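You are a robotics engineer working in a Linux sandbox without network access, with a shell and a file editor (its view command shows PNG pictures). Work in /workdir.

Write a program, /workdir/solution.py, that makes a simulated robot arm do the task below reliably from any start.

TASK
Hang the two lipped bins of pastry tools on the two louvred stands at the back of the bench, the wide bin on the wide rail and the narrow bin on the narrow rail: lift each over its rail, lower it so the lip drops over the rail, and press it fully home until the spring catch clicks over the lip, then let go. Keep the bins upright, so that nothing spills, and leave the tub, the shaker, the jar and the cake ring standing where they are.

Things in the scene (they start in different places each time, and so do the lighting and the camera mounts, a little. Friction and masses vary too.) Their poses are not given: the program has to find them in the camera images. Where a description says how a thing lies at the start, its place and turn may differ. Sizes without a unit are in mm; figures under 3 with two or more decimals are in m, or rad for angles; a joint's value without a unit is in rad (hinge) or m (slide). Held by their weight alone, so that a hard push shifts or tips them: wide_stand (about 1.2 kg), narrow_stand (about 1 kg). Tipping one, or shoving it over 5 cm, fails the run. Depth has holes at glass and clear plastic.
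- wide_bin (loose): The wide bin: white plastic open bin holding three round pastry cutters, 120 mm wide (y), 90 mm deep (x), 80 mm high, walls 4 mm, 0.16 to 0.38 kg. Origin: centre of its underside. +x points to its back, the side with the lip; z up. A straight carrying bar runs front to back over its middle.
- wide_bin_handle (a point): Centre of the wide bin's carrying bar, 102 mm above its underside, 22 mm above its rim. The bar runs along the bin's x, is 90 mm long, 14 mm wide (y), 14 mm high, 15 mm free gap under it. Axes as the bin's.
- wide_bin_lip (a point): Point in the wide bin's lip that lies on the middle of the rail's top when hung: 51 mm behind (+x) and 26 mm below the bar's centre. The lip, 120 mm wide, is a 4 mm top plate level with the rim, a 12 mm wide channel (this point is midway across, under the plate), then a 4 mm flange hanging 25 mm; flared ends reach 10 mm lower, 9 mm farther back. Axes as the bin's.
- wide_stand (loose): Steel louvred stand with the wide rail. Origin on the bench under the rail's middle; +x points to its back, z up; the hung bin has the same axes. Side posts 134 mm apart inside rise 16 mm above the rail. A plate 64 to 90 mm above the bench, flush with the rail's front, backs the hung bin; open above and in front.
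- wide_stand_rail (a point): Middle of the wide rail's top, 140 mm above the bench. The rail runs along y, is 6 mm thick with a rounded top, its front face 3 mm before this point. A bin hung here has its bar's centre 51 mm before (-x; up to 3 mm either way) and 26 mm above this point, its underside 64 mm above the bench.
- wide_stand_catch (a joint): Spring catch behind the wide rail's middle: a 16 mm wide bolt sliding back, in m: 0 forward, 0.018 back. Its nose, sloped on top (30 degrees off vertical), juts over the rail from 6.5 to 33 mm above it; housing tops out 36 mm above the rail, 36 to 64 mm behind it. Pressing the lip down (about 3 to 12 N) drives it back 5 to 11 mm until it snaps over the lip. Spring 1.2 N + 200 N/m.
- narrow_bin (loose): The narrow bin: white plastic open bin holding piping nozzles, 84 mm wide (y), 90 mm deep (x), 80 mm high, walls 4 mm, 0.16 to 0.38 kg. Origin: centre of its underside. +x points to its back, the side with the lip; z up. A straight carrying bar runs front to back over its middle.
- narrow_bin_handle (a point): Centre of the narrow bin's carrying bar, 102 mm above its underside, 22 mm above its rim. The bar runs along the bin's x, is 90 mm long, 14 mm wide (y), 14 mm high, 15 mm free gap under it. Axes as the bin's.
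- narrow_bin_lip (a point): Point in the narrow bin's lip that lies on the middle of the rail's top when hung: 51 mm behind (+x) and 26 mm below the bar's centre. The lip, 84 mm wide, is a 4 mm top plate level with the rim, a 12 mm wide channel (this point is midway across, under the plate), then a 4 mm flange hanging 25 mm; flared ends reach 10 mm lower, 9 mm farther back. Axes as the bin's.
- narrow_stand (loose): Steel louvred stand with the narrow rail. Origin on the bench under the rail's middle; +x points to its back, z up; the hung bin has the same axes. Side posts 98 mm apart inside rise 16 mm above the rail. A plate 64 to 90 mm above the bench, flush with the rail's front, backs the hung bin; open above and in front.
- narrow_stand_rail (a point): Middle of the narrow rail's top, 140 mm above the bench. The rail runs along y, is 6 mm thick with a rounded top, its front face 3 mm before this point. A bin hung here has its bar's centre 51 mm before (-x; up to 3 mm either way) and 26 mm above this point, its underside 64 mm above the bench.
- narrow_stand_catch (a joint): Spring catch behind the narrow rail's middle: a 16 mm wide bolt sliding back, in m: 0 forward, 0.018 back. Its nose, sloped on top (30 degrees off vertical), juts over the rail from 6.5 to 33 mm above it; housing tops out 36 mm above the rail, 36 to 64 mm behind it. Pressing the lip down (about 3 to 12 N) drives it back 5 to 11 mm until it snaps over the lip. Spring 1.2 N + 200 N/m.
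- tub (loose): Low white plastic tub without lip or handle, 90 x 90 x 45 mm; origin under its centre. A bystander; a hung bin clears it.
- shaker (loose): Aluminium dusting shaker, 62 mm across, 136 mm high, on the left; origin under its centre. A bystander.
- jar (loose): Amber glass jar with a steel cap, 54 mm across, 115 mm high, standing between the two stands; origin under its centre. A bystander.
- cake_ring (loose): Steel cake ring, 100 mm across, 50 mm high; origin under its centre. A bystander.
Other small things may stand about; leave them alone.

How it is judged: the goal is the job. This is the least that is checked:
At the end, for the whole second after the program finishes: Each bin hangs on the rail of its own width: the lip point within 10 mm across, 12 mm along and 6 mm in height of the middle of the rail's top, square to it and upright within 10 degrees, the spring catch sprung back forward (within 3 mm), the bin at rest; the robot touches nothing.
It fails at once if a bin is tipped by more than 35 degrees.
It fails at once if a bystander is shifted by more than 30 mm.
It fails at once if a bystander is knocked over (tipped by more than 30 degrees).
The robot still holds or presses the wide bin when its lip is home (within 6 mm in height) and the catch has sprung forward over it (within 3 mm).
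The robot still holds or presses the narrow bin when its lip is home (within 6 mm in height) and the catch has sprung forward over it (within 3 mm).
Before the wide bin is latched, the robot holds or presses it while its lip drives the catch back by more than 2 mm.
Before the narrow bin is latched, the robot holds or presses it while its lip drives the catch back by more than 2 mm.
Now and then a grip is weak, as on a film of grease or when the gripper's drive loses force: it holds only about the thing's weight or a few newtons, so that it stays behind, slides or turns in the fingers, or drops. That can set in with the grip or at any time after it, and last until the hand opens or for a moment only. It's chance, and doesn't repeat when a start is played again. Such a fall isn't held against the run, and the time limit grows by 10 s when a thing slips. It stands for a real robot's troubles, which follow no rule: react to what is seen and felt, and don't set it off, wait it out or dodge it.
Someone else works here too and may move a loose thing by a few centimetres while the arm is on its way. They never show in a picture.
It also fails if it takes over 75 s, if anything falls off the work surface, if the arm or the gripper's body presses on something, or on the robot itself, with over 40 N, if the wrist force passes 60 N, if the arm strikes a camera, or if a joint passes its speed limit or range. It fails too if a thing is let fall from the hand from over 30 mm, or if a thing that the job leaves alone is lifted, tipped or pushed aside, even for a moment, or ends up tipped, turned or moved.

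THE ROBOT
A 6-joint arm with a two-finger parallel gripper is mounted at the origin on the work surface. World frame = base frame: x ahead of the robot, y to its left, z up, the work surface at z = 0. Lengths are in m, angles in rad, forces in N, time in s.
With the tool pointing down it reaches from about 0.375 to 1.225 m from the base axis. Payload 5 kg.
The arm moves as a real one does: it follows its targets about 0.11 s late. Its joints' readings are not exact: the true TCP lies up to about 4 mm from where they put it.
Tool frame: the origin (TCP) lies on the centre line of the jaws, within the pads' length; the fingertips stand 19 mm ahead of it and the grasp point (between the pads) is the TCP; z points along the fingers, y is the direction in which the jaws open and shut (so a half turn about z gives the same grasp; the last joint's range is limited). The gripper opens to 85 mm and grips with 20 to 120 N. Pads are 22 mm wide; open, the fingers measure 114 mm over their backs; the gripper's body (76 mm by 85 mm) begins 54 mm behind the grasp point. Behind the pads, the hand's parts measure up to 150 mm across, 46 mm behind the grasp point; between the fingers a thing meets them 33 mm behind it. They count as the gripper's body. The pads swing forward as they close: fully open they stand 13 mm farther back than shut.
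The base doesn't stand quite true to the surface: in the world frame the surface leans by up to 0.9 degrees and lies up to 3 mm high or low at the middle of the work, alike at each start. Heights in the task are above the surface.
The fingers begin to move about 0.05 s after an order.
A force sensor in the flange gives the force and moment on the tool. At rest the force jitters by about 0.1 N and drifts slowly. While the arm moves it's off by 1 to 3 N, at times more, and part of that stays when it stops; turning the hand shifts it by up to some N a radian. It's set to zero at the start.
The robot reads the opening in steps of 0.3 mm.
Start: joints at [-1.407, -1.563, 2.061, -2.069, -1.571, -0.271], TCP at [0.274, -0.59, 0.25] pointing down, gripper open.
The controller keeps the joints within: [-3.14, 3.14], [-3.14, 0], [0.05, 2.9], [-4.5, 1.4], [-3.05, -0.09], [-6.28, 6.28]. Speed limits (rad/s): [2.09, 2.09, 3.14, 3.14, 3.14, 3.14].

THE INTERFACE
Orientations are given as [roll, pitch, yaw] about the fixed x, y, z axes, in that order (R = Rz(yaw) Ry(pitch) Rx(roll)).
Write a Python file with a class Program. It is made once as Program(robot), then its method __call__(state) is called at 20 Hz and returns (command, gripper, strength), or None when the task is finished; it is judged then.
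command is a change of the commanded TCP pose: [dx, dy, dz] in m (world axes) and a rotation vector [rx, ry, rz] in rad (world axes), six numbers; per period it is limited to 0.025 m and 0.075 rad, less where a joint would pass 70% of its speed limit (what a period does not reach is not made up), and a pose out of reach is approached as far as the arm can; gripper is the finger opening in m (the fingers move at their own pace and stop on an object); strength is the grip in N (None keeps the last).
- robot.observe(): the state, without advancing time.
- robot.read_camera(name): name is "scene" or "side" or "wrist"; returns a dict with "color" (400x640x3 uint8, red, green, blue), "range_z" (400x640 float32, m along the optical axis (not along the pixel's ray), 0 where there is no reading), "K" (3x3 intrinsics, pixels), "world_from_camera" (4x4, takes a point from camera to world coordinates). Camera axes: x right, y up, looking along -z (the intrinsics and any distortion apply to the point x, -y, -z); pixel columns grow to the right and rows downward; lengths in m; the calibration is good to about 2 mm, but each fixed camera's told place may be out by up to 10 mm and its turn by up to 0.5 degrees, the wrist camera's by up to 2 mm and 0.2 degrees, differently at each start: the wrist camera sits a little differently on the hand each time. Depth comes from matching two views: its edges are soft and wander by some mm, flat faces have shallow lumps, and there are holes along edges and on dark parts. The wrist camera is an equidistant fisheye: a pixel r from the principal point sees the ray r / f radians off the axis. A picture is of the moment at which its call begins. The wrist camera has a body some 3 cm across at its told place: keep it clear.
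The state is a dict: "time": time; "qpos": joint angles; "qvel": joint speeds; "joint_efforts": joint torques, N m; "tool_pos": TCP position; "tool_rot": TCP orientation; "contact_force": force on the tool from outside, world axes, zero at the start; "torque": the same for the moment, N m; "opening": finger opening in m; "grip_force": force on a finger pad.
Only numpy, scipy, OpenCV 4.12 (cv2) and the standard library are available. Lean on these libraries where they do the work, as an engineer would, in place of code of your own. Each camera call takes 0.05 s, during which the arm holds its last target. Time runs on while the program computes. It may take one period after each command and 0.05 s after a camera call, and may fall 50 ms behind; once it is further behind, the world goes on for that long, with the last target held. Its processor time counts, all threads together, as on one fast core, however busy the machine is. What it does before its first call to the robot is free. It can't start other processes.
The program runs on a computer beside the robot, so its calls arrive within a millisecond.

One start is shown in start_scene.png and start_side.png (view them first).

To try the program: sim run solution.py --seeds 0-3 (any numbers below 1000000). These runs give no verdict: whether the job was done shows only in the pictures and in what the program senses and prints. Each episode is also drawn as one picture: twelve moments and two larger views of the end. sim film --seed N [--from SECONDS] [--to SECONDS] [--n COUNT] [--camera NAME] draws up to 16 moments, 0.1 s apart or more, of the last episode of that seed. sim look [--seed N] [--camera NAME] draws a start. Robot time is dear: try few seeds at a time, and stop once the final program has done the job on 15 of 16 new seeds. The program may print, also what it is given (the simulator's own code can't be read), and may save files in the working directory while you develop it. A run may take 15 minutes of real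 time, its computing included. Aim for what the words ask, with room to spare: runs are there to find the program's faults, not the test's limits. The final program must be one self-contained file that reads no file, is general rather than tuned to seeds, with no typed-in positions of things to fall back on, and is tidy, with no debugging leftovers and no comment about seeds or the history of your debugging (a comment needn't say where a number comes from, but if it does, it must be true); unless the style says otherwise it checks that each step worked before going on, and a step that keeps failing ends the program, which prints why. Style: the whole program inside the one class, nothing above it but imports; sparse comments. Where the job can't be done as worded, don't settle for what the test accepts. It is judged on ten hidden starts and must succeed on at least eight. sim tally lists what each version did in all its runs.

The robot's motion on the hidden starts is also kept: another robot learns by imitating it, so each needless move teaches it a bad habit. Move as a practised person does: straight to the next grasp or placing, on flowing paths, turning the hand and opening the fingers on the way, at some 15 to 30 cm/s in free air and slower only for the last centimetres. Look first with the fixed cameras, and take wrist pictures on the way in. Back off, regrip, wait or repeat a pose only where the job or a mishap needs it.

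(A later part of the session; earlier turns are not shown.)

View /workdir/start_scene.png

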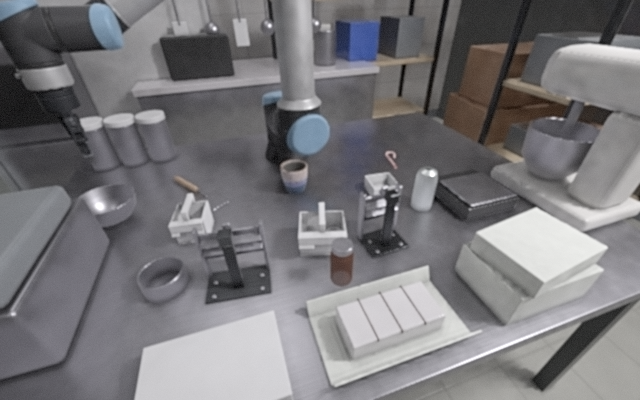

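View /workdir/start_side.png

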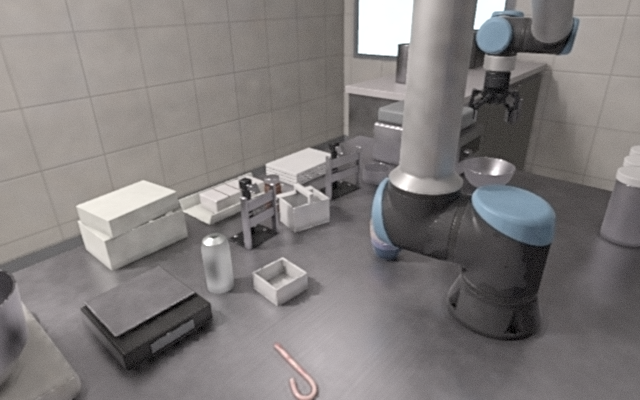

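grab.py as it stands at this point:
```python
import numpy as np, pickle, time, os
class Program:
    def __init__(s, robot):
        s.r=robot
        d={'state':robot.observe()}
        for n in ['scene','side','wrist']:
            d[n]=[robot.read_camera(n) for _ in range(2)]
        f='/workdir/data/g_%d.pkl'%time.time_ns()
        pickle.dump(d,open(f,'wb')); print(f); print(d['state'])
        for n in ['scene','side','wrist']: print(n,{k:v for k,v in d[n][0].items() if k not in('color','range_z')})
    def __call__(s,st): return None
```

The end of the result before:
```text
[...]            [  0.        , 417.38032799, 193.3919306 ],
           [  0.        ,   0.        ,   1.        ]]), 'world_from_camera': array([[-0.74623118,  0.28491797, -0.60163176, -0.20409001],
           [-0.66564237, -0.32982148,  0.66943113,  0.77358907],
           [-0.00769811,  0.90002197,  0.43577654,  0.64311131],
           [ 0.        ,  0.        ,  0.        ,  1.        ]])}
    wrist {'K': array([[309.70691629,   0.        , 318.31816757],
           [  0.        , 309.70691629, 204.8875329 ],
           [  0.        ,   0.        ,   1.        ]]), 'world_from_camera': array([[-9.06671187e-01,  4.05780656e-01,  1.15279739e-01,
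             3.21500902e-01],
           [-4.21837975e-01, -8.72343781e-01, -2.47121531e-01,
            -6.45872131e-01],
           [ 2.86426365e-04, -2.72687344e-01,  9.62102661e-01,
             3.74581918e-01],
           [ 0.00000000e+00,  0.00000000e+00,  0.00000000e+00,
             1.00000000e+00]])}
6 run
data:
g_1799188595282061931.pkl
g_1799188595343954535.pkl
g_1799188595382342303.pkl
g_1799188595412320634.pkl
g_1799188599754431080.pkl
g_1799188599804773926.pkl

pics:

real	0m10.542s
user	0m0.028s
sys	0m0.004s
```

```bash
cd /workdir/data; i=0; for f in 282061931 382342303 412320634 343954535 804773926 754431080; do mv g_*$f.pkl s$i.pkl; i=$((i+1)); done; cd ..
cat > v.py <<'E'
import numpy as np,pickle,cv2
def cloud(c,fish=False):
    K=c['K'];z=c['range_z'];v,u=np.mgrid[:400,:640]
    x=(u-K[0,2])/K[0,0];y=(v-K[1,2])/K[1,1]
    if fish:
        r=np.hypot(x,y)+1e-9;s=np.tan(r)/r;x=x*s;y=y*s
    P=np.stack([x*z,-y*z,-z],-1);T=c['world_from_camera']
    return P@T[:3,:3].T+T[:3,3], z>0
def top(P,col,x0=.2,x1=1.1,y0=-.6,y1=.6,res=.002,zmax=.2):
    H=int((x1-x0)/res);W=int((y1-y0)/res);im=np.zeros((H,W,3),np.uint8)
    o=np.argsort(P[:,2]);P=P[o]
    i=((x1-P[:,0])/res).astype(int);j=((y1-P[:,1])/res).astype(int)
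    m=(i>=0)&(i<H)&(j>=0)&(j<W)&(P[:,2]<.3)
    c=cv2.applyColorMap(np.clip(P[:,2]/zmax*255,0,255).astype(np.uint8)[:,None],cv2.COLORMAP_TURBO)[:,0] if col is None else col[o][:,::-1]
    im[i[m],j[m]]=c[m];return im
if __name__=='__main__':
  A=[];B=[]
  for s in range(6):
    d=pickle.load(open(f'data/s{s}.pkl','rb'))
    Ps=[]
    for n in['scene','side']:
        P,m=cloud(d[n][0]);Ps.append(P[m])
    A.append(top(np.vstack(Ps),None))
    B.append(np.hstack([d[n][0]['color'][...,::-1] for n in['scene','side']]))
  cv2.imwrite('a.png',np.vstack([np.hstack(A[:3]),np.hstack(A[3:])]))
  cv2.imwrite('b.png',np.vstack(B[1:5]))
  d=pickle.load(open(f'data/s0.pkl','rb'))
  R=[]
  for n in['scene','side','wrist']:
    P,m=cloud(d[n][0],n=='wrist');c=cv2.applyColorMap(np.clip((P[...,2]+.02)/.22*255,0,255).astype(np.uint8),cv2.COLORMAP_TURBO);c[~m]=0
    R.append(np.hstack([d[n][0]['color'][...,::-1],c]))
  cv2.imwrite('c.png',cv2.resize(np.vstack(R),None,fx=1.4,fy=1.4))
E
python3 v.py
```

View /workdir/a.png

View /workdir/b.png

View /workdir/c.png

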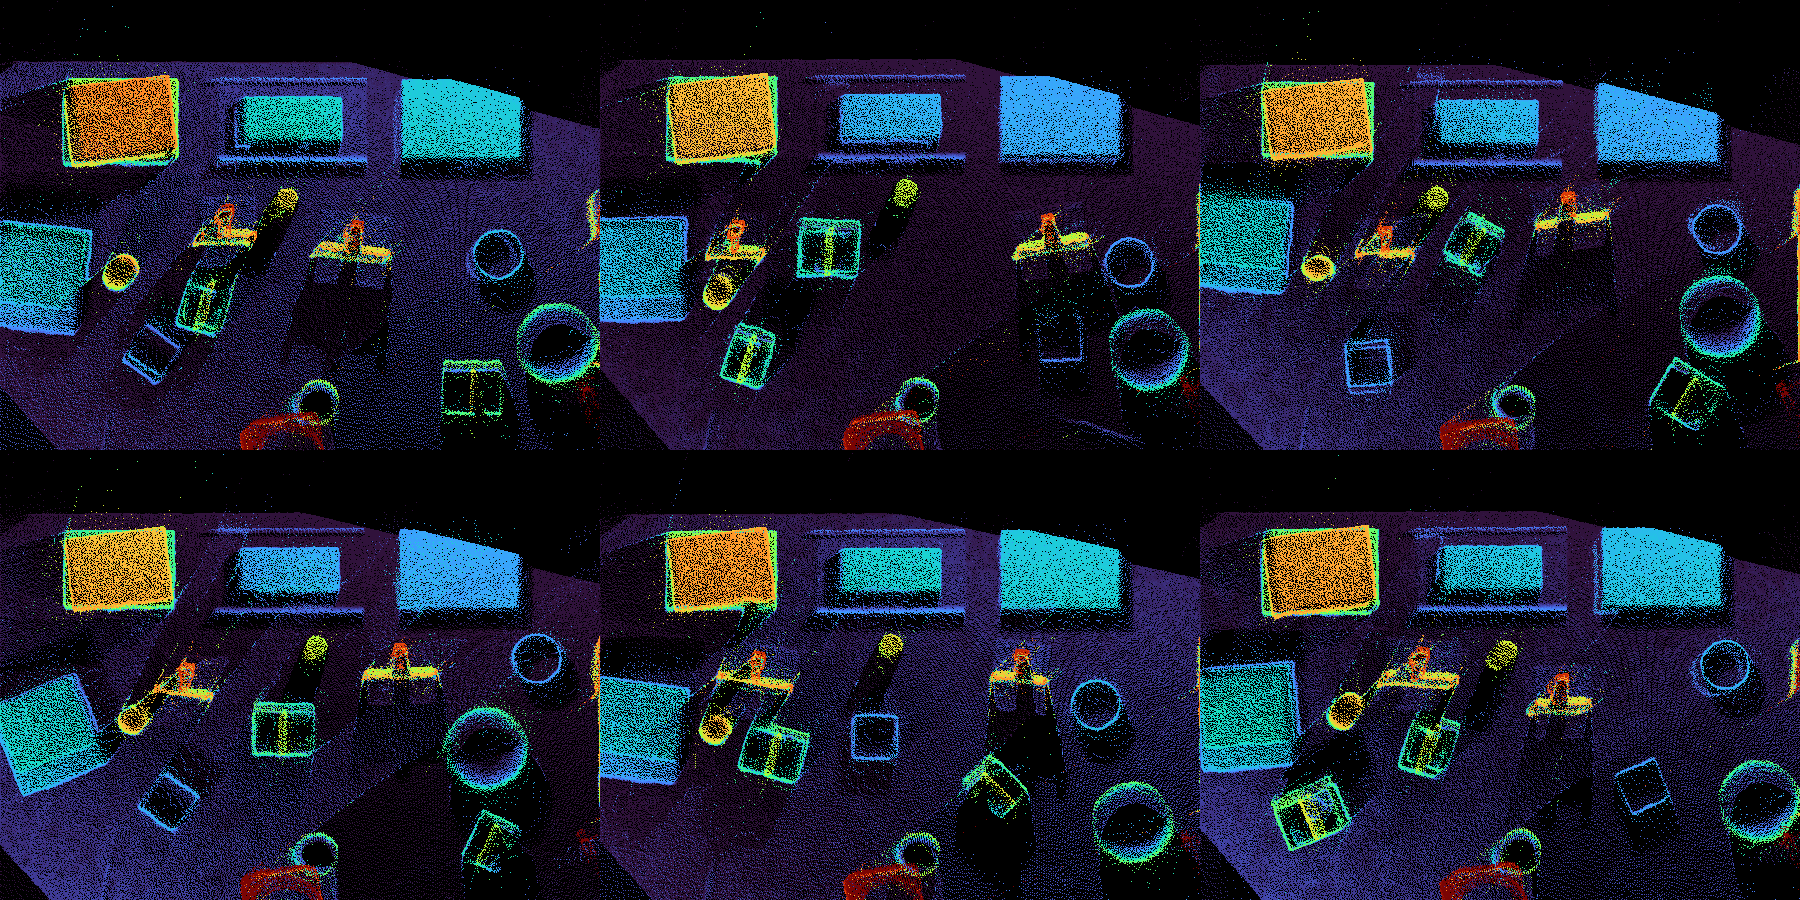

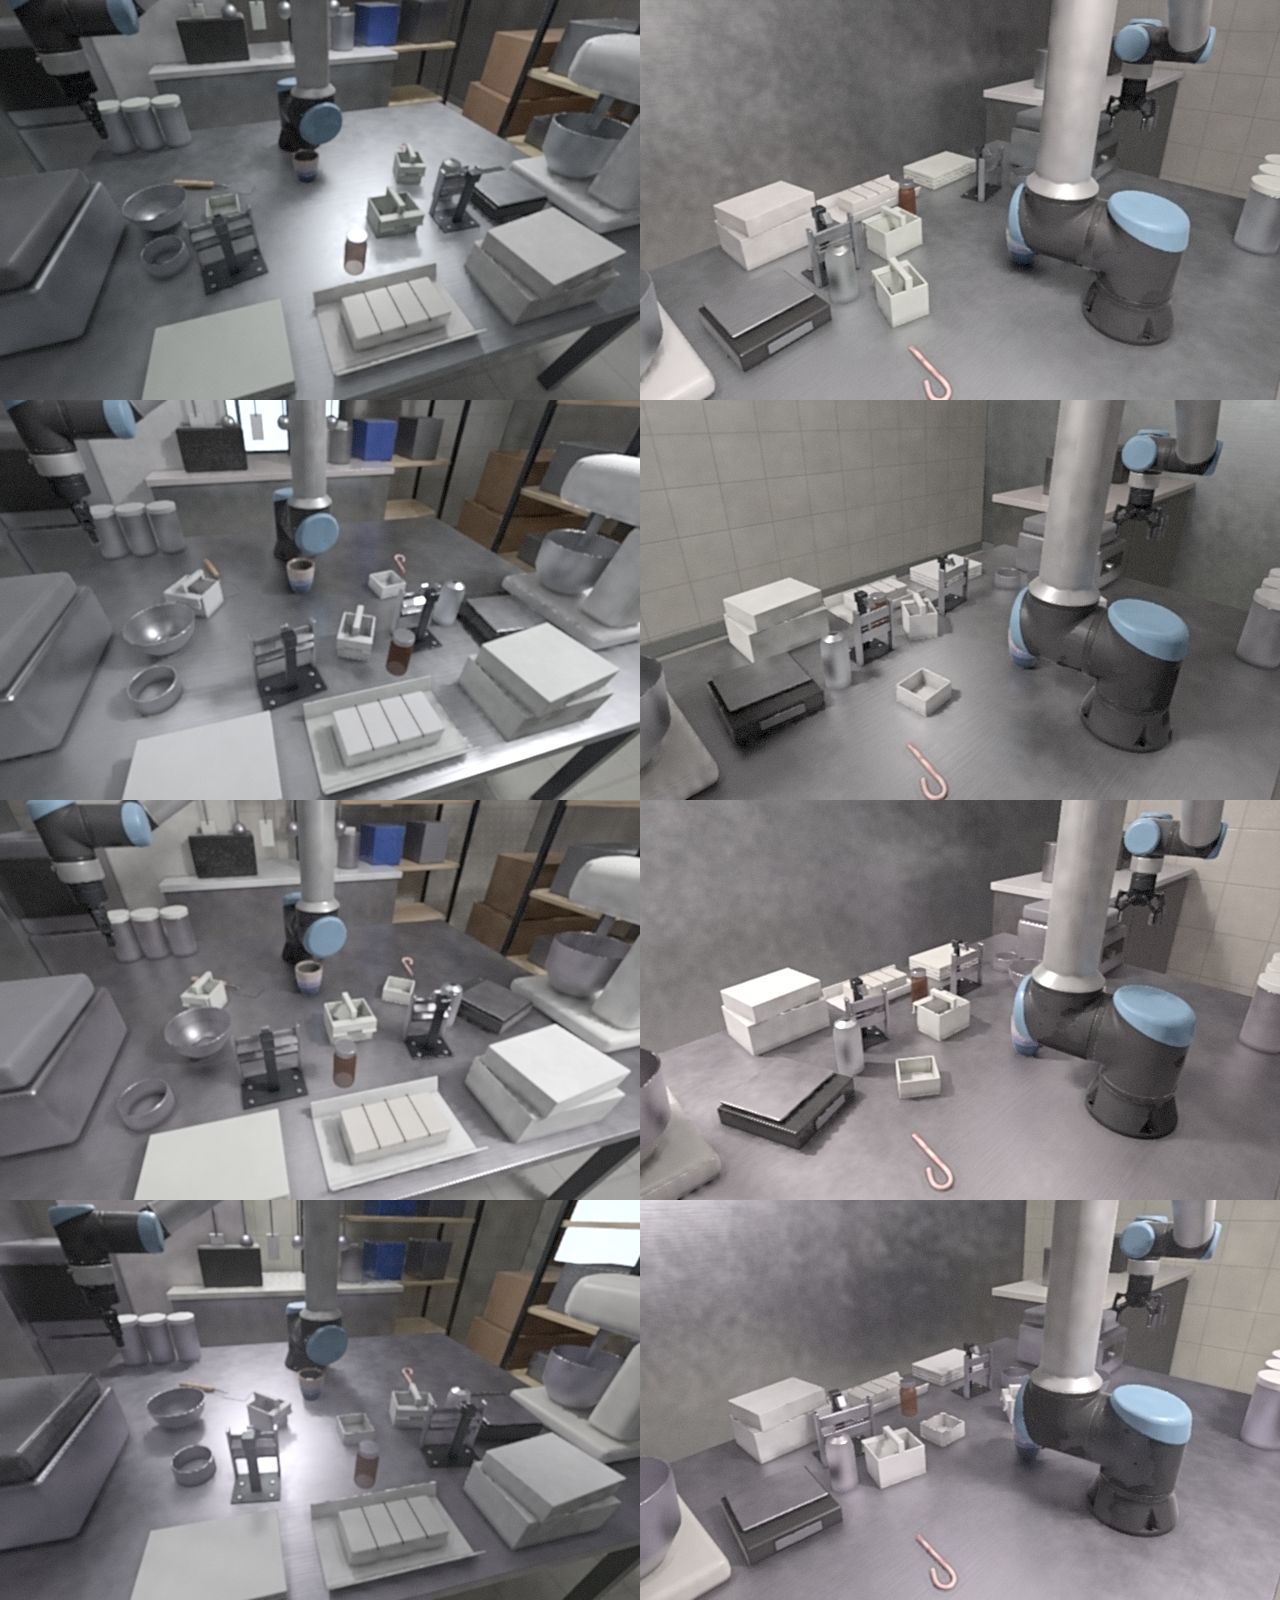

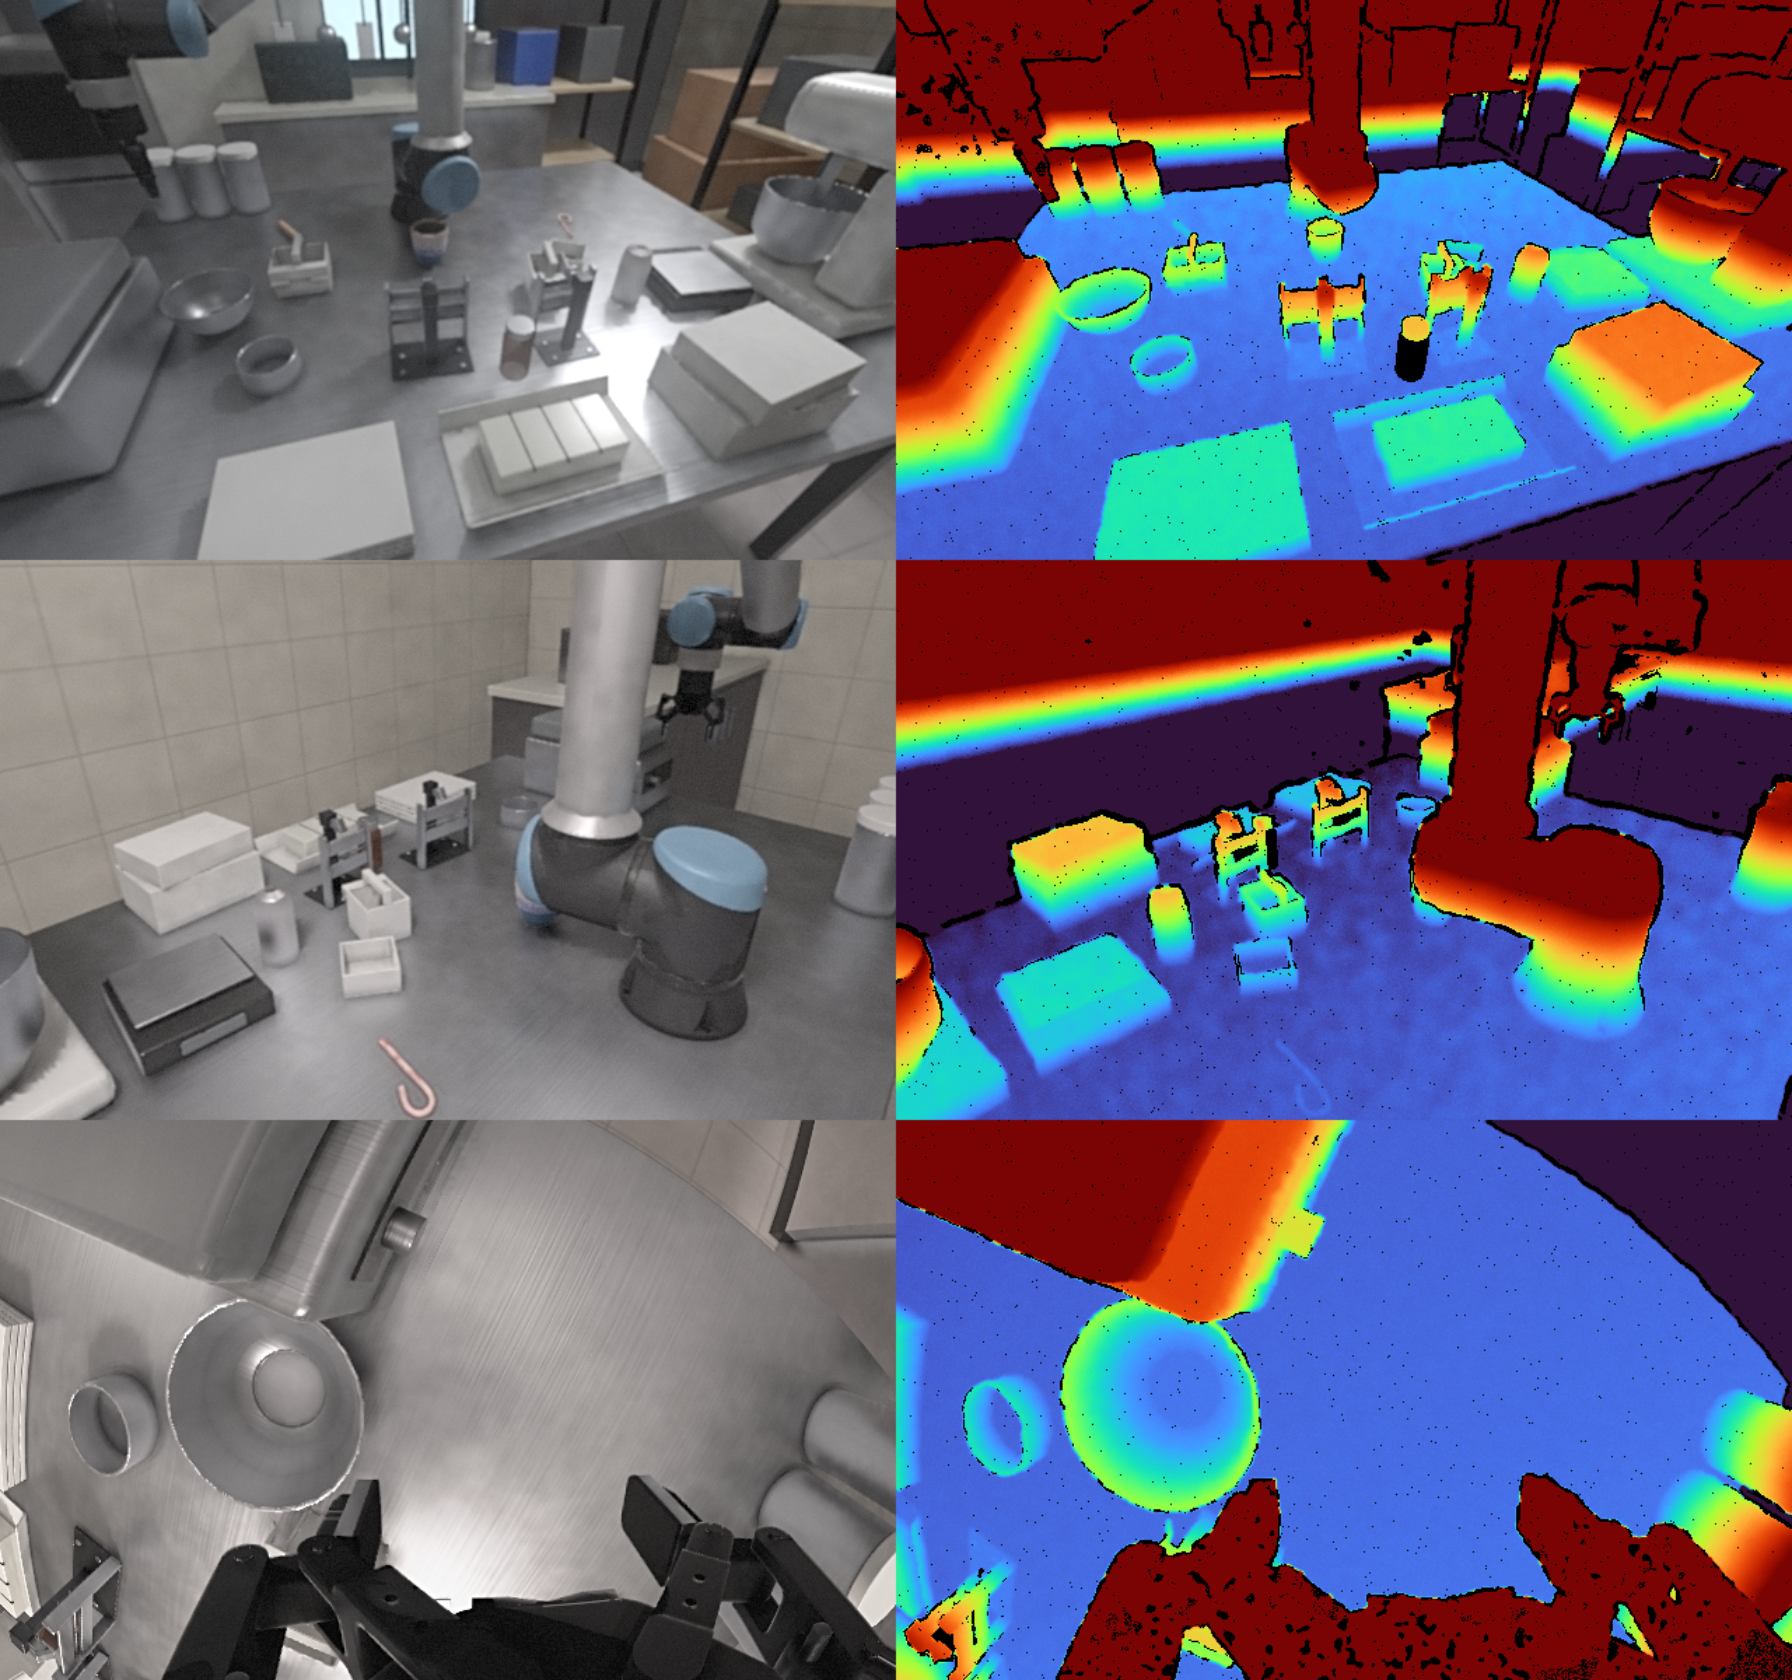

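```bash
cd /workdir; cat > survey.py <<'E'
import numpy as np, pickle
from scipy.spatial.transform import Rotation as R
class Program:
    def __init__(s, robot):
        s.r=robot; st=robot.observe(); s.p=st['tool_pos'].copy(); s.y=st['tool_rot'][2]; s.g=s.run()
    def run(s):
        out=[]
        for p in [(.50,-.30,.28),(.56,-.30,.235),(.58,.143,.26),(.59,.143,.17),(.58,.143,.27),(.50,.33,.27),(.38,.305,.25),(.38,.305,.17)]:
            d=np.array(p)-s.p; n=int(np.linalg.norm(d)/.012)+4; dy=-s.y
            for i in range(n): yield np.r_[d/n,0,0,dy/n]
            s.p=np.array(p); s.y=0
            for i in range(7): yield np.zeros(6)
            out.append((s.r.observe(),s.r.read_camera('wrist')))
        pickle.dump(out,open('/workdir/data/w1.pkl','wb'))
    def __call__(s,st):
        c=next(s.g,None)
        return None if c is None else (c,.05,None)
E
sim run survey.py --seeds 1
cat > v2.py <<'E'
from v import *
o=pickle.load(open('data/w1.pkl','rb'));R=[]
for k in [0,1,3,5]:
    st,c=o[k];P,m=cloud(c,True);h=cv2.applyColorMap(np.clip((P[...,2]+.02)/.22*255,0,255).astype(np.uint8),cv2.COLORMAP_TURBO);h[~m]=0
    x,y,_=st['tool_pos'];x+=.04
    m&=P[...,2]<st['tool_pos'][2]-.03
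    t=top(P[m],None,x-.15,x+.15,y-.15,y+.15,.00075)
    R.append(np.hstack([c['color'][...,::-1],h,cv2.resize(t,(400,400))]))
cv2.imwrite('a.png',np.vstack(R))
E
python3 v2.py
```

View /workdir/a.png

```text
seed 1: ran (12.1 s)
  peaks (forces smoothed over 0.04 s; joint_speed as a share of its limit): {'wrist_N': 2.25, 'joint_speed': 0.18}
seed 1 drawn, picture: /workdir/pics/film_7_1.png
1 run
```

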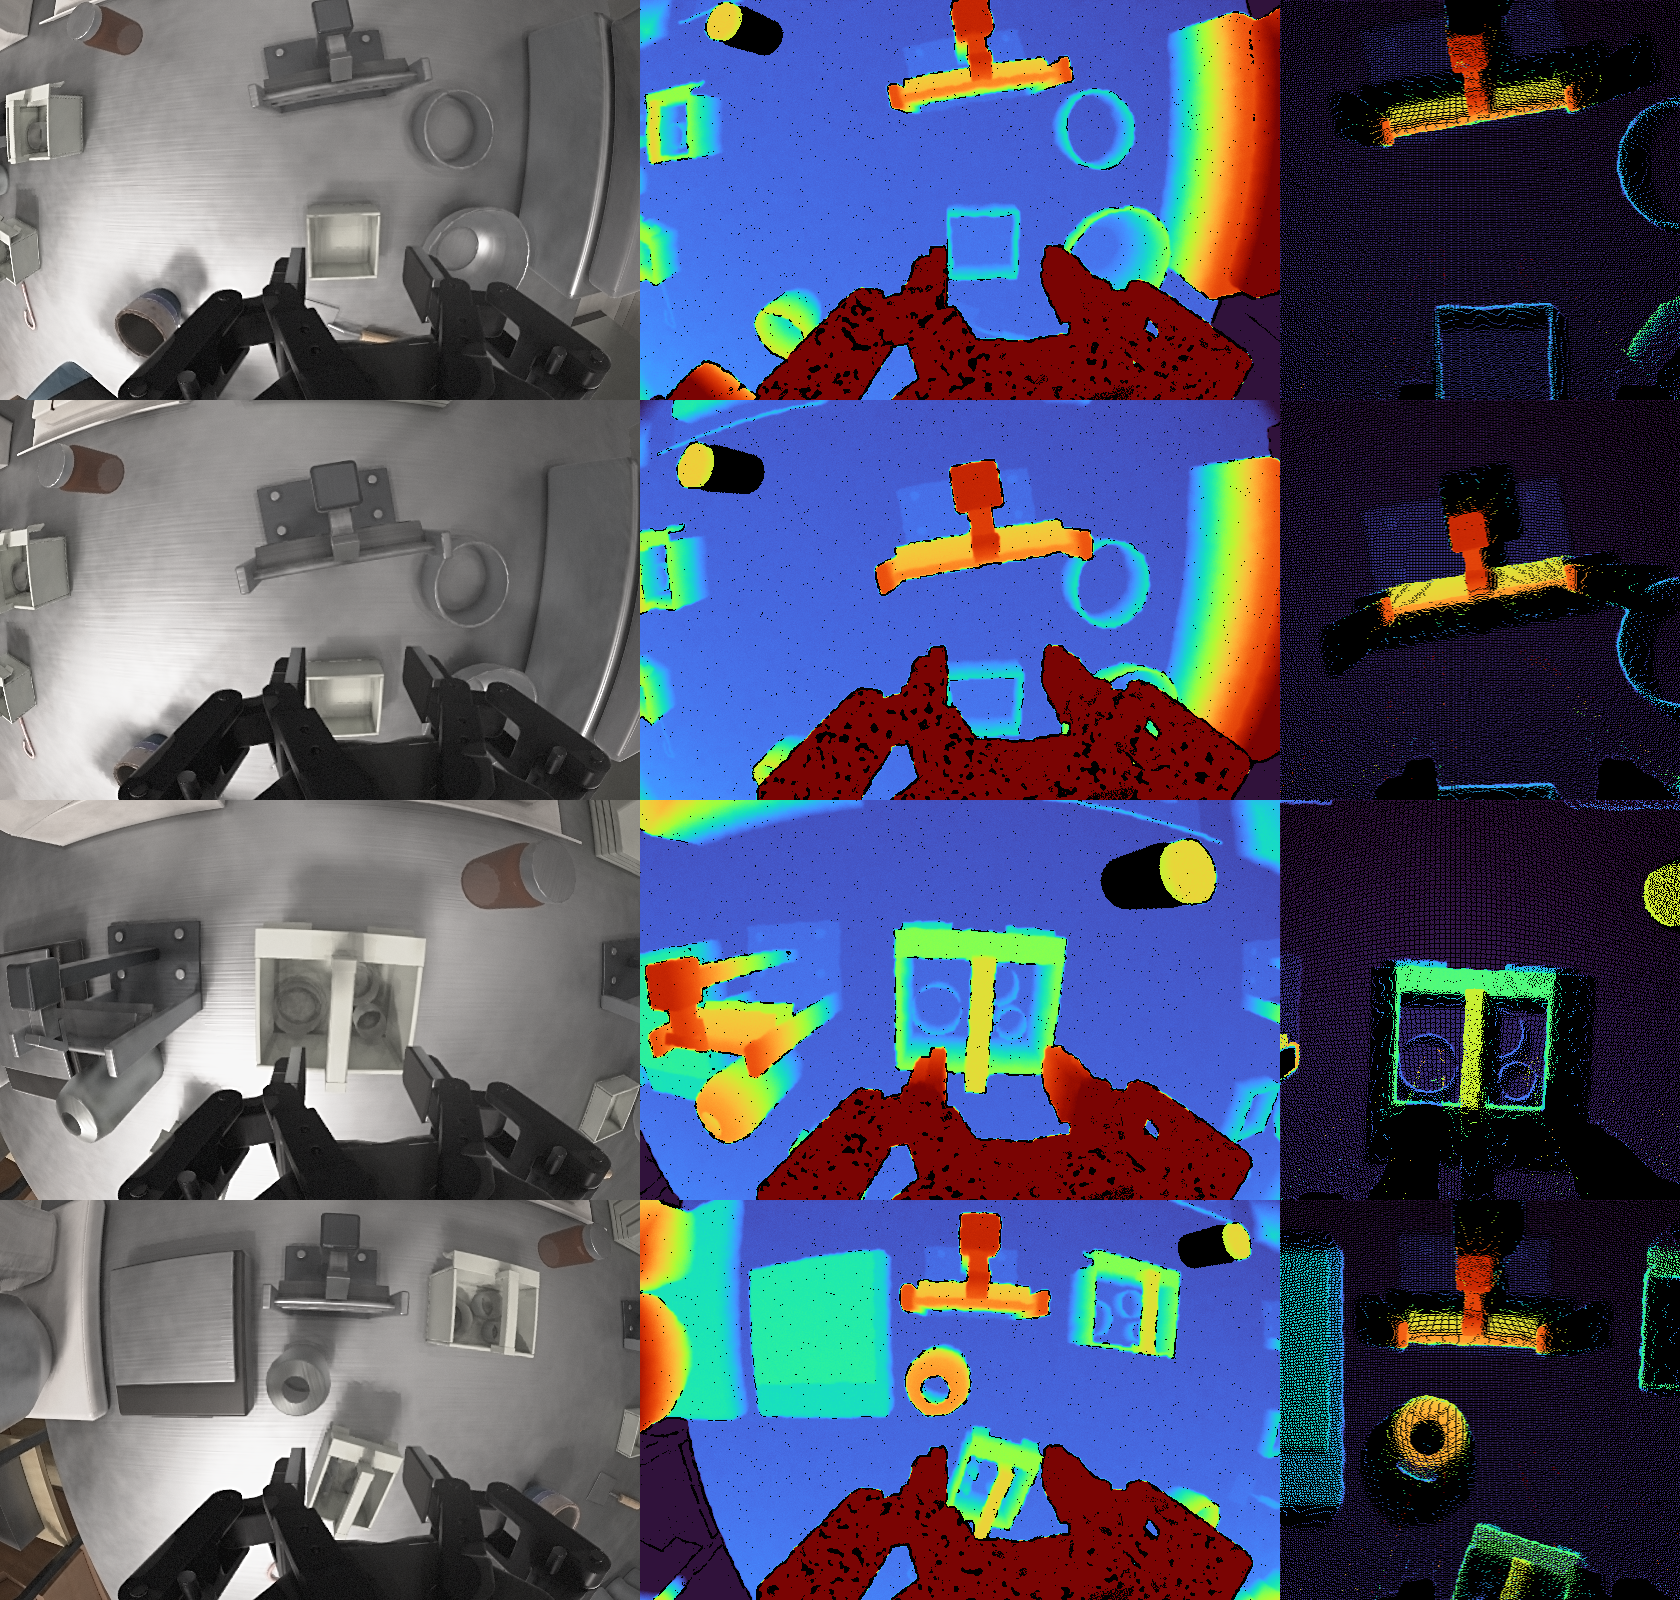

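```bash
cd /workdir; cat > grab.py <<'E'
import numpy as np, pickle, time
class Program:
    def __init__(s, robot):
        d={'state':robot.observe()}
        for n in ['scene','side','wrist']: d[n]=[robot.read_camera(n)]
        f='/workdir/data/g_%d.pkl'%time.time_ns()
        pickle.dump(d,open(f,'wb')); print(f)
    def __call__(s,st): return None
E
sim run grab.py --seeds 6-29 | awk '/^seed .*ran/{s=$2+0} /g_.*pkl/{print "mv",$1,"data/s" s ".pkl"}' | sh
cat > v3.py <<'E'
from v import *
A=[]
for s in range(6,30):
    d=pickle.load(open(f'data/s{s}.pkl','rb'))
    P=np.vstack([(lambda P,m:P[m])(*cloud(d[n][0])) for n in['scene','side']])
    t=top(P,None,.2,.85,-.6,.6,.0025);cv2.putText(t,str(s),(5,250),0,.7,(255,255,255),2);A.append(t)
cv2.imwrite('a.png',np.vstack([np.hstack(A[i:i+4]) for i in range(0,24,4)]))
o=pickle.load(open('data/w1.pkl','rb'));Ps=[]
for st,c in o:
    P,m=cloud(c,True);P=P[m];Q=P[(abs(P[:,2])<.02)&(np.hypot(*(P-st['tool_pos'])[:,:2].T)<.35)]
    for t in(.02,.005,.003):
        X=np.c_[Q[:,0]-.55,Q[:,1],np.ones(len(Q))];w=np.linalg.lstsq(X,Q[:,2],rcond=None)[0];r=Q[:,2]-X@w;Q=Q[abs(r)<t]
    print(w.round(4),r.std())
    P=P[(P[:,2]<st['tool_pos'][2]-.03)|(np.hypot(*(P-st['tool_pos'])[:,:2].T)>.09)]
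    n=np.array([-w[0],-w[1],1]);from scipy.spatial.transform import Rotation as R
    Rr=R.align_vectors([[0,0,1]],[n])[0];Ps.append(Rr.apply(P-[.55,0,w[2]])+[.55,0,0])
rows=[]
for (x,y,a),ks in[((.611,-.301,.19),[0,1]),((.586,.33,-.04),[2,3,5,6]),((.595,.143,-.05),[2,3,5,7])]:
    P=np.vstack([Ps[k] for k in ks]);Q=R.from_euler('z',-a).apply(P-[x,y,0]);Q=Q[(abs(Q[:,0])<.1)&(abs(Q[:,1])<.1)&(Q[:,2]<.19)&(Q[:,2]>.003)]
    ims=[]
    for (i,j),m in[((1,0),Q[:,2]>(.133 if y!=.143 else .075)),((0,2),abs(Q[:,1])<.005),((0,2),(abs(Q[:,1])>.02)&(abs(Q[:,1])<.04)),((1,2),abs(Q[:,0])<.012)]:
        q=Q[m];h=np.histogram2d(q[:,j],q[:,i],450,[[-.1,.1] if j==0 else[0,.2],[-.1,.1]])[0][::-1]
        im=cv2.cvtColor((np.minimum(h,2)*127).astype(np.uint8),cv2.COLOR_GRAY2BGR);im[::45,:,2]=120;im[:,::45,2]=120;im[:,225,1]=120;im[:,0]=255;ims.append(im)
    rows.append(np.hstack(ims))
cv2.imwrite('b.png',np.vstack(rows))
E
python3 v3.py
```

View /workdir/a.png

View /workdir/b.png

```text
[-0.0181  0.0064  0.0067] 0.001369430411899286
[-0.0182  0.0068  0.0068] 0.0012060132403999856
[-0.0193  0.0048  0.0043] 0.0015546649465771852
[-0.0215  0.0056  0.004 ] 0.0015915013261893966
[-0.0192  0.0048  0.0043] 0.0015559640811661159
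[-0.0216  0.0015  0.0037] 0.0012585946376219032
[-0.0206  0.0018  0.0028] 0.001147780633907419
[-0.0224  0.0015  0.0022] 0.0009486746253794433
```

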